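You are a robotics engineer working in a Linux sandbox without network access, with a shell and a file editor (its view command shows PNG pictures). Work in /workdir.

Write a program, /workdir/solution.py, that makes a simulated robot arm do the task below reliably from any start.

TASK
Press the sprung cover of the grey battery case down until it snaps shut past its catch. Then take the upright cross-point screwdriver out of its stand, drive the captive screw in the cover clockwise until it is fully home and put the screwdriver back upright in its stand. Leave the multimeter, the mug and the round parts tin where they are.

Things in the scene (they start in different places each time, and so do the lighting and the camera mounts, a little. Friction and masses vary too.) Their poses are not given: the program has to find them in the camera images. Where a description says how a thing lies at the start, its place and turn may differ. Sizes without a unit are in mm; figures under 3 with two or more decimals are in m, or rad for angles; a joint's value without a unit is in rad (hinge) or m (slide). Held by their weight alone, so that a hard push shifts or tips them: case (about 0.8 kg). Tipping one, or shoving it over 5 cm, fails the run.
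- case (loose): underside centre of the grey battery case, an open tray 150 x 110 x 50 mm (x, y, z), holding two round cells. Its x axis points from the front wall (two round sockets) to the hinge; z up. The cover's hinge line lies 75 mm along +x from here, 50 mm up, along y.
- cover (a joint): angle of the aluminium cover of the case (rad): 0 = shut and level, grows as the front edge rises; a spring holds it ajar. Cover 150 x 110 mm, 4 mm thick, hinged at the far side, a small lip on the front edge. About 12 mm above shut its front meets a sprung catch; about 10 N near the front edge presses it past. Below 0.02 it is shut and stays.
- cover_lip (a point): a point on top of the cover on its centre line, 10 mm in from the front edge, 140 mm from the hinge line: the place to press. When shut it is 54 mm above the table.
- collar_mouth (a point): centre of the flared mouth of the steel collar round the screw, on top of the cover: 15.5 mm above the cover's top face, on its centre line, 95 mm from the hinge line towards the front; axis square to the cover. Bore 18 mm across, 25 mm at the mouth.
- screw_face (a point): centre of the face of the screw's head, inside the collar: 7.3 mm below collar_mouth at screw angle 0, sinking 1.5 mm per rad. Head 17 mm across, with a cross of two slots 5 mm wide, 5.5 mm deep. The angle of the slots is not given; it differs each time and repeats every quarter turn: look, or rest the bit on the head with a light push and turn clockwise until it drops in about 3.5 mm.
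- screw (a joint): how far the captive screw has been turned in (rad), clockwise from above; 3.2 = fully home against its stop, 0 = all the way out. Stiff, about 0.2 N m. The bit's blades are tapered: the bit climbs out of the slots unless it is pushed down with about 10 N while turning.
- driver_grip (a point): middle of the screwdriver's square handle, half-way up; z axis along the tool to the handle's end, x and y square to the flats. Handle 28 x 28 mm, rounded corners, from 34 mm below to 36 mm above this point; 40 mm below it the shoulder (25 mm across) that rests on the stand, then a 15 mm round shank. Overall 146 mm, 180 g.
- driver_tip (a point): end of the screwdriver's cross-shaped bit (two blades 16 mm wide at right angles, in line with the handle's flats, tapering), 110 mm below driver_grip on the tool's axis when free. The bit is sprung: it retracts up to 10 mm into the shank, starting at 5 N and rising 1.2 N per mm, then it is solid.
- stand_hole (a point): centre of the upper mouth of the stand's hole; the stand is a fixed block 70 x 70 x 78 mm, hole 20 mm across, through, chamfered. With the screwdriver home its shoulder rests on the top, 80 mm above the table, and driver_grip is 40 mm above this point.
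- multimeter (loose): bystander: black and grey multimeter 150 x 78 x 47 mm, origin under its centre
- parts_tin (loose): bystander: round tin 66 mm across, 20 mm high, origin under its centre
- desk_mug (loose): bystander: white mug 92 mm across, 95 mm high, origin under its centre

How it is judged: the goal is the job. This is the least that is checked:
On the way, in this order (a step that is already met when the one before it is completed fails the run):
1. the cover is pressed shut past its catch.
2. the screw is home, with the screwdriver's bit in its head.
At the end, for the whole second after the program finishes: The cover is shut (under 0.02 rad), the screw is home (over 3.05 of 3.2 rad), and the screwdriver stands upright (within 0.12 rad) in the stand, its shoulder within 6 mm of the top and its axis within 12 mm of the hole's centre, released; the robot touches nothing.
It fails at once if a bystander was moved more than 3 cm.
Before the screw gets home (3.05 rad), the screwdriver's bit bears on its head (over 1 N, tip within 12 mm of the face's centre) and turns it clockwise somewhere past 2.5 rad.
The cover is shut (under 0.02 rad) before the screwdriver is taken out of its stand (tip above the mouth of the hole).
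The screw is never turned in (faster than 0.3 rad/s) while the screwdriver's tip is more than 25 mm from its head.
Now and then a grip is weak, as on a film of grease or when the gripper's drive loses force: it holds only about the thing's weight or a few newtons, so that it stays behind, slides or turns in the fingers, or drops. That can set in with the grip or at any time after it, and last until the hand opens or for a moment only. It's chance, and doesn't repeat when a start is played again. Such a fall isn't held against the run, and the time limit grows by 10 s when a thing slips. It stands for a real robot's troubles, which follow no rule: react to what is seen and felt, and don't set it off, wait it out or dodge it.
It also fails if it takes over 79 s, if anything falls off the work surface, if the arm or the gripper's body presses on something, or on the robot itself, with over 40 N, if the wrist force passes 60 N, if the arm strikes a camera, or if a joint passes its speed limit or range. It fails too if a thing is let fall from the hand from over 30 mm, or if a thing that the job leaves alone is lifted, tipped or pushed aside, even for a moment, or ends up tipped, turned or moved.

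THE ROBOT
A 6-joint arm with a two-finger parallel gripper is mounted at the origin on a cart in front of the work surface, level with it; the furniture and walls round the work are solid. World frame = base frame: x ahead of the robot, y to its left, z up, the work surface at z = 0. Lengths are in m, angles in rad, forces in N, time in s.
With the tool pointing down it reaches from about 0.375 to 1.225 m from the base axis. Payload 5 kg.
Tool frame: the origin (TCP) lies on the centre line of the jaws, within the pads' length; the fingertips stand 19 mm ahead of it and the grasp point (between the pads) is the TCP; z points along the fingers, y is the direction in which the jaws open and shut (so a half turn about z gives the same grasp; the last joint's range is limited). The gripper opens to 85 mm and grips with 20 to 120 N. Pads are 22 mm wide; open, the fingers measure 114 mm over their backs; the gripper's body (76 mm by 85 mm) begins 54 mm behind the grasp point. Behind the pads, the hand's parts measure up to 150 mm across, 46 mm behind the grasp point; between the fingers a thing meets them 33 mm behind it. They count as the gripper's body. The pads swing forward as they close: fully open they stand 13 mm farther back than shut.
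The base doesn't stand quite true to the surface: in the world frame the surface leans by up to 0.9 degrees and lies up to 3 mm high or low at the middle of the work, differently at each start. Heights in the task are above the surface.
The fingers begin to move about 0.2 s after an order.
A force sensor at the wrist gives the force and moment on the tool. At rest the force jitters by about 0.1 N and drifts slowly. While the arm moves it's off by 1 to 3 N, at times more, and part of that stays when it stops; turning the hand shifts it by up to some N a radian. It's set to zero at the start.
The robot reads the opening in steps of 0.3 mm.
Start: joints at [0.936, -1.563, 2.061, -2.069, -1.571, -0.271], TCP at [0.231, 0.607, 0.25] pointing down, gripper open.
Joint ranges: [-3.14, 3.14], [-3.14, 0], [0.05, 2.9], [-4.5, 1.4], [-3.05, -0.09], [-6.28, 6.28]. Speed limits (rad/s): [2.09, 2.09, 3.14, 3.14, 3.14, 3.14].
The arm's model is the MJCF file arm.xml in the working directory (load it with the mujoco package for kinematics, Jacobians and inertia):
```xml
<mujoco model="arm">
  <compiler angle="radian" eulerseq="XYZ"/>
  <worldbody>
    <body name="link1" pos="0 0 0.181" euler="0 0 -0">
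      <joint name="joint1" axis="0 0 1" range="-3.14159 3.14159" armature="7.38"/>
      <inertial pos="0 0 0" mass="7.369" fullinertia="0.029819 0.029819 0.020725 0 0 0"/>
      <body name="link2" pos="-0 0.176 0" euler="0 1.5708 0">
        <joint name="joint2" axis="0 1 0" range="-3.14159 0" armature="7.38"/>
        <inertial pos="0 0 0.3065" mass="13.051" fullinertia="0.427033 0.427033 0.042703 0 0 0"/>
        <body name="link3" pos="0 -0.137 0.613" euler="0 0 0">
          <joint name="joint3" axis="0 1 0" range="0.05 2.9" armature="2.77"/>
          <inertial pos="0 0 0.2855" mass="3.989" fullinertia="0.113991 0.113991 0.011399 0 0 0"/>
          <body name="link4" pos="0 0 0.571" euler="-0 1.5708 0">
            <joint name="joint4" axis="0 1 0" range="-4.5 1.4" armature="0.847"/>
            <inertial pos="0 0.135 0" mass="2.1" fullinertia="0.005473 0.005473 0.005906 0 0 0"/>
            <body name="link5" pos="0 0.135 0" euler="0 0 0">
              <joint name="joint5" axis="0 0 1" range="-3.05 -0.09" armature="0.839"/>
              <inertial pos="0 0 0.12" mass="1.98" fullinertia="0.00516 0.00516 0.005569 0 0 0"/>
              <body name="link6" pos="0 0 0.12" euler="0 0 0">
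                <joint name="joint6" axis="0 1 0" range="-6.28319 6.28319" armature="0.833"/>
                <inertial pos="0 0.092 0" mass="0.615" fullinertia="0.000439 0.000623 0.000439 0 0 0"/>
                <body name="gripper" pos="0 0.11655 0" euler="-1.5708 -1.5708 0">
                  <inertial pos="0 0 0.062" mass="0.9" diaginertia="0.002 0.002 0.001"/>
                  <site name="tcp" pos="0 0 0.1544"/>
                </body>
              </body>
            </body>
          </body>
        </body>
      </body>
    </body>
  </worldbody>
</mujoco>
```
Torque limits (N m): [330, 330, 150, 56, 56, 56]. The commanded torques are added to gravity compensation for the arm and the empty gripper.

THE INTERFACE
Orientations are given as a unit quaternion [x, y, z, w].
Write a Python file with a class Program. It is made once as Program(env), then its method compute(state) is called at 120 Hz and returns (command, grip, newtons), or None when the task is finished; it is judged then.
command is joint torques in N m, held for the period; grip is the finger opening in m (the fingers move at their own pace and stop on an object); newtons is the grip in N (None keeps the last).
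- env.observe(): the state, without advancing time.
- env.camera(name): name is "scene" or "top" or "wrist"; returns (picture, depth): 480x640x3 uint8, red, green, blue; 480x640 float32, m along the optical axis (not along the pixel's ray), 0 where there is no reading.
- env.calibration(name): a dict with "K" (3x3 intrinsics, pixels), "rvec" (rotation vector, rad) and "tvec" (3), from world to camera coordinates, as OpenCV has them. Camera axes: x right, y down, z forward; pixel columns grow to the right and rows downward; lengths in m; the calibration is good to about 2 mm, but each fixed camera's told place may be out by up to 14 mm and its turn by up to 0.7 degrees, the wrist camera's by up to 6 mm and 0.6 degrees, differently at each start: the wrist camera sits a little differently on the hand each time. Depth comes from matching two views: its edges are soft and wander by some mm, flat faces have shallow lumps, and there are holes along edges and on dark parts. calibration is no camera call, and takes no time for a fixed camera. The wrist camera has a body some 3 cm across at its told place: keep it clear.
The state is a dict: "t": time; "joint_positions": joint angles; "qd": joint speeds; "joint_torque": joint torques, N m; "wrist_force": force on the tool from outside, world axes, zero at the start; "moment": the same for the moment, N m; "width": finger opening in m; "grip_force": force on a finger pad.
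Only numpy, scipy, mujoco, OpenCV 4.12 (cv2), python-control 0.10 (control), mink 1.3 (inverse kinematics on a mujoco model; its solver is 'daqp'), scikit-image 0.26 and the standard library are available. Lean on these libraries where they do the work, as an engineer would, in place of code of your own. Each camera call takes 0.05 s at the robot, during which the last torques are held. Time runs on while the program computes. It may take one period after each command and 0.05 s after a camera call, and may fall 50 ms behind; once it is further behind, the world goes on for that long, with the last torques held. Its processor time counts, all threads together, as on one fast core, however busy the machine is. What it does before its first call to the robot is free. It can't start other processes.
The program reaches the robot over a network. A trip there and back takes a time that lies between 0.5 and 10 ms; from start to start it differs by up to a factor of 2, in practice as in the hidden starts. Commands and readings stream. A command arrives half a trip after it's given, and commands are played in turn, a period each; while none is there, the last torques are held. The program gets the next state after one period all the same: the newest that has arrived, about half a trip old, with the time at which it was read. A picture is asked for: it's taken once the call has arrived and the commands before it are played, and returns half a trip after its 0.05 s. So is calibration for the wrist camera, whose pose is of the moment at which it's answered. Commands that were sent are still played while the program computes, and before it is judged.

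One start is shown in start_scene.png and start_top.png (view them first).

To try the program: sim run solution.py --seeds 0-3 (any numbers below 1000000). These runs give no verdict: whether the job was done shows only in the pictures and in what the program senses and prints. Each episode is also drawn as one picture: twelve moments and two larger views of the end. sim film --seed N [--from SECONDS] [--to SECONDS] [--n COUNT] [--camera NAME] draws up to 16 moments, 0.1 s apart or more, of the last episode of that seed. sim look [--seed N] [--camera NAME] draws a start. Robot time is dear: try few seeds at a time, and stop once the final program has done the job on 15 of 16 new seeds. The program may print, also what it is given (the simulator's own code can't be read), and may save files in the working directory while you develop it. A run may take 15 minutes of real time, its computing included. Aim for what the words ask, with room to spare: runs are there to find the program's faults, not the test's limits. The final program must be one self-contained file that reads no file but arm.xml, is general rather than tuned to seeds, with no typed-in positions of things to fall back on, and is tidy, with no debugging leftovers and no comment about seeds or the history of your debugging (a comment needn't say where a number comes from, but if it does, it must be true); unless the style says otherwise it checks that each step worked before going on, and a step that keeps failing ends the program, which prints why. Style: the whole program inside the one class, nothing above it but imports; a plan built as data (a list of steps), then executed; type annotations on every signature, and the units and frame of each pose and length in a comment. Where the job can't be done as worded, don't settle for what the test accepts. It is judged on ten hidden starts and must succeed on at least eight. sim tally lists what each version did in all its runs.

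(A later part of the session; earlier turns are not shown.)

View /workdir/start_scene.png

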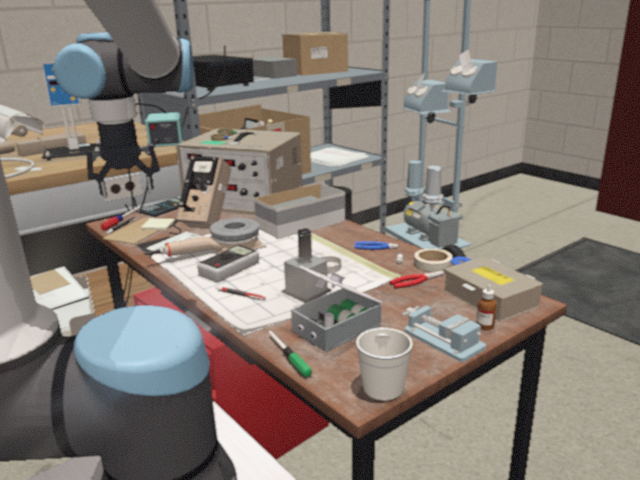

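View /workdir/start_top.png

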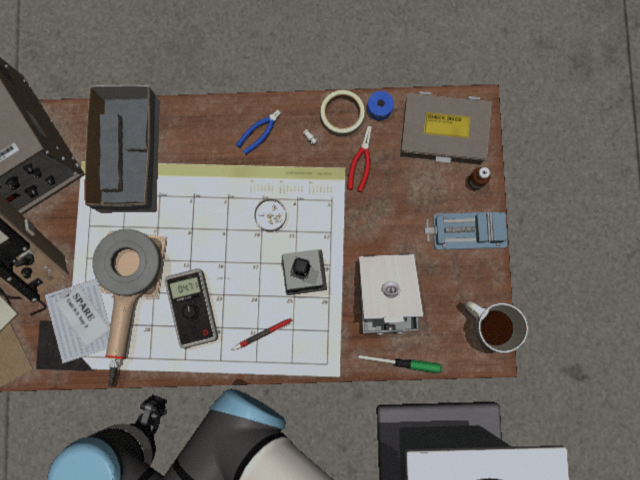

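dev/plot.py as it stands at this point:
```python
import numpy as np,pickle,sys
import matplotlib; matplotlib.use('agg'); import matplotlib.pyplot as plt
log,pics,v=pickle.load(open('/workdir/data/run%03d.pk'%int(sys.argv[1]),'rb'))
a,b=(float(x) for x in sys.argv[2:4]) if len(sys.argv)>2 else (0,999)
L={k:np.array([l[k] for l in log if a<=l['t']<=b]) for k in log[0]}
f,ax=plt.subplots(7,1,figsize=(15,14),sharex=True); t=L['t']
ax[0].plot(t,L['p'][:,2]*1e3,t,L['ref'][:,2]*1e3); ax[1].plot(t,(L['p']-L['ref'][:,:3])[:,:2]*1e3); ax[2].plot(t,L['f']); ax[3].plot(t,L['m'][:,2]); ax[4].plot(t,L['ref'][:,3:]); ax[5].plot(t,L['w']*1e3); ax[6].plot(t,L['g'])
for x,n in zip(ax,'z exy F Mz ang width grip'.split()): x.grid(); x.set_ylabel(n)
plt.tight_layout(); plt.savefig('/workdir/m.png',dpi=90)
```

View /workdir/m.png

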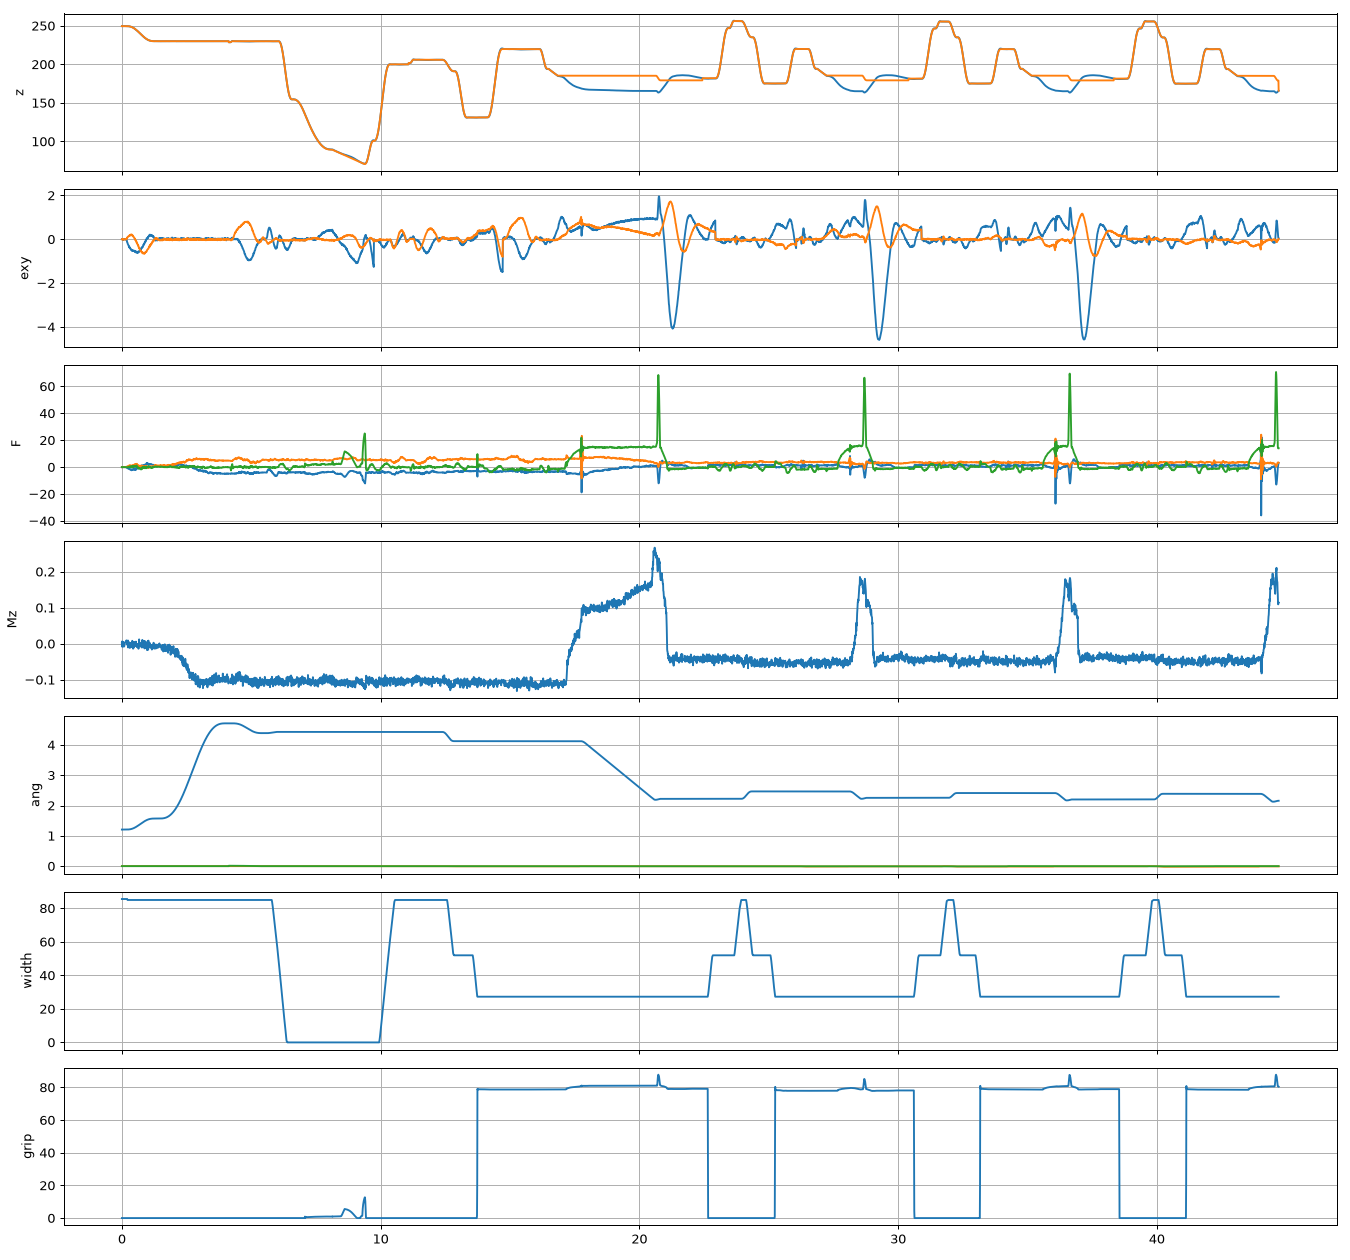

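```bash
cd /workdir; sim film --seed 0 --from 23.5 --to 33.5 --n 16 --camera wrist; python dev/plot.py 2 15 26
```

View /workdir/m.png

```text
picture: /workdir/pics/part_0_0.png
```

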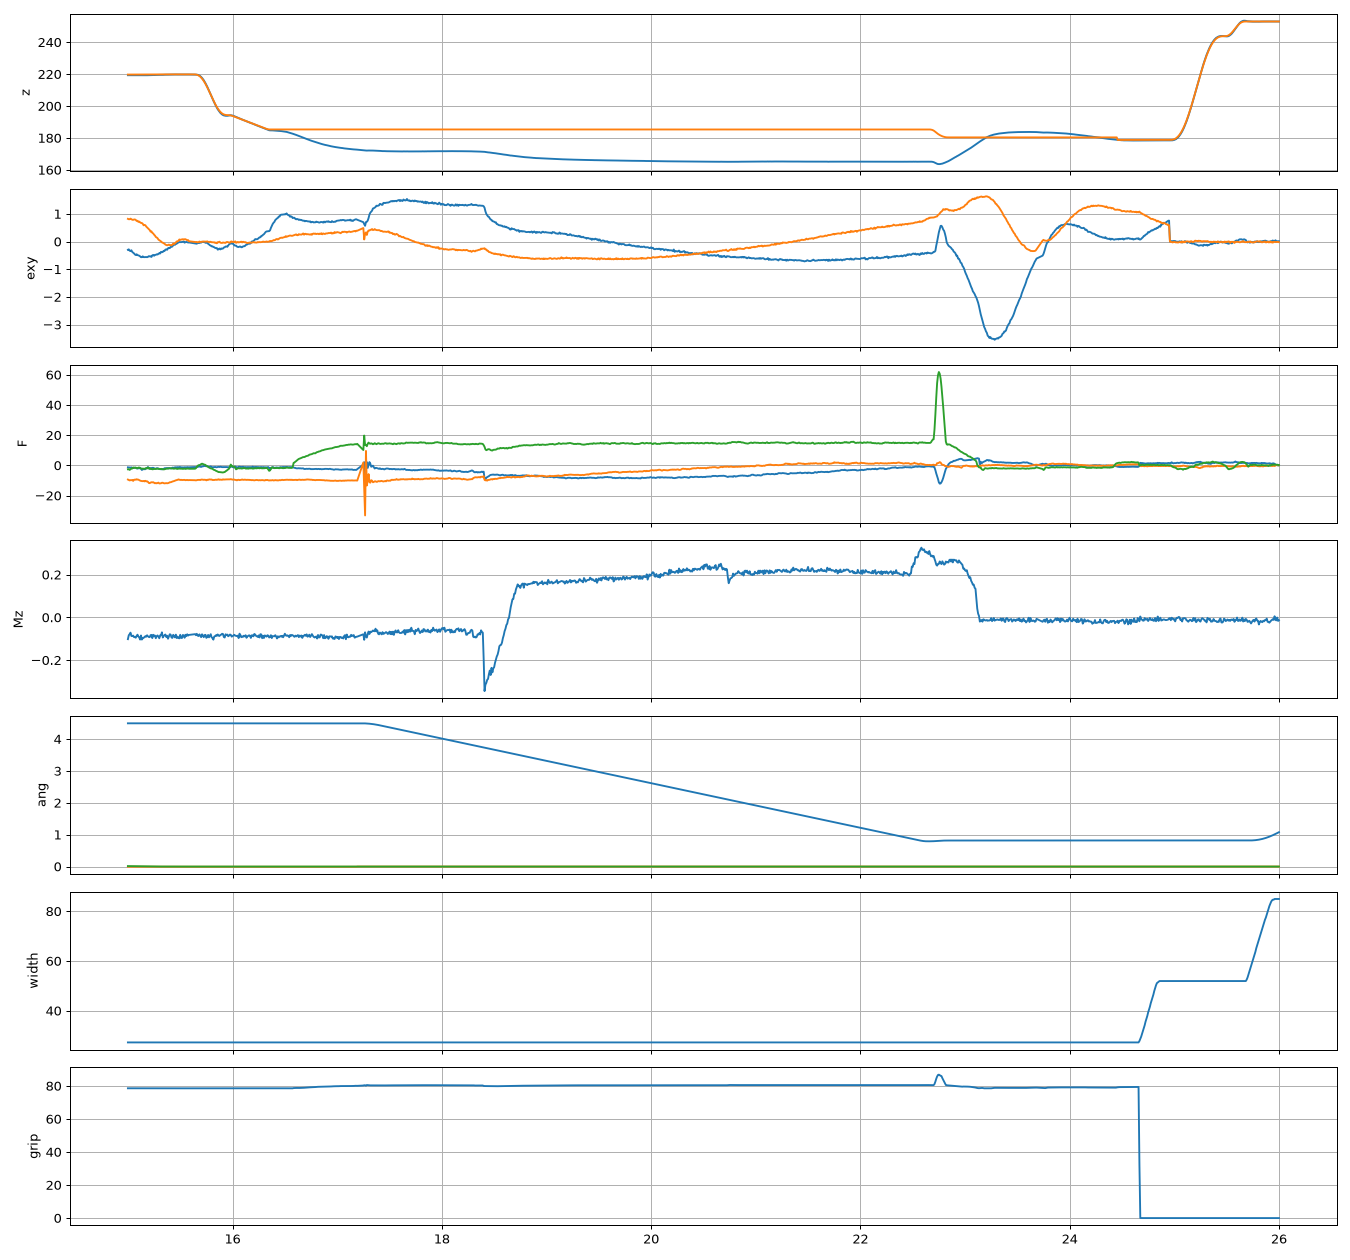

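View /workdir/pics/part_0_0.png

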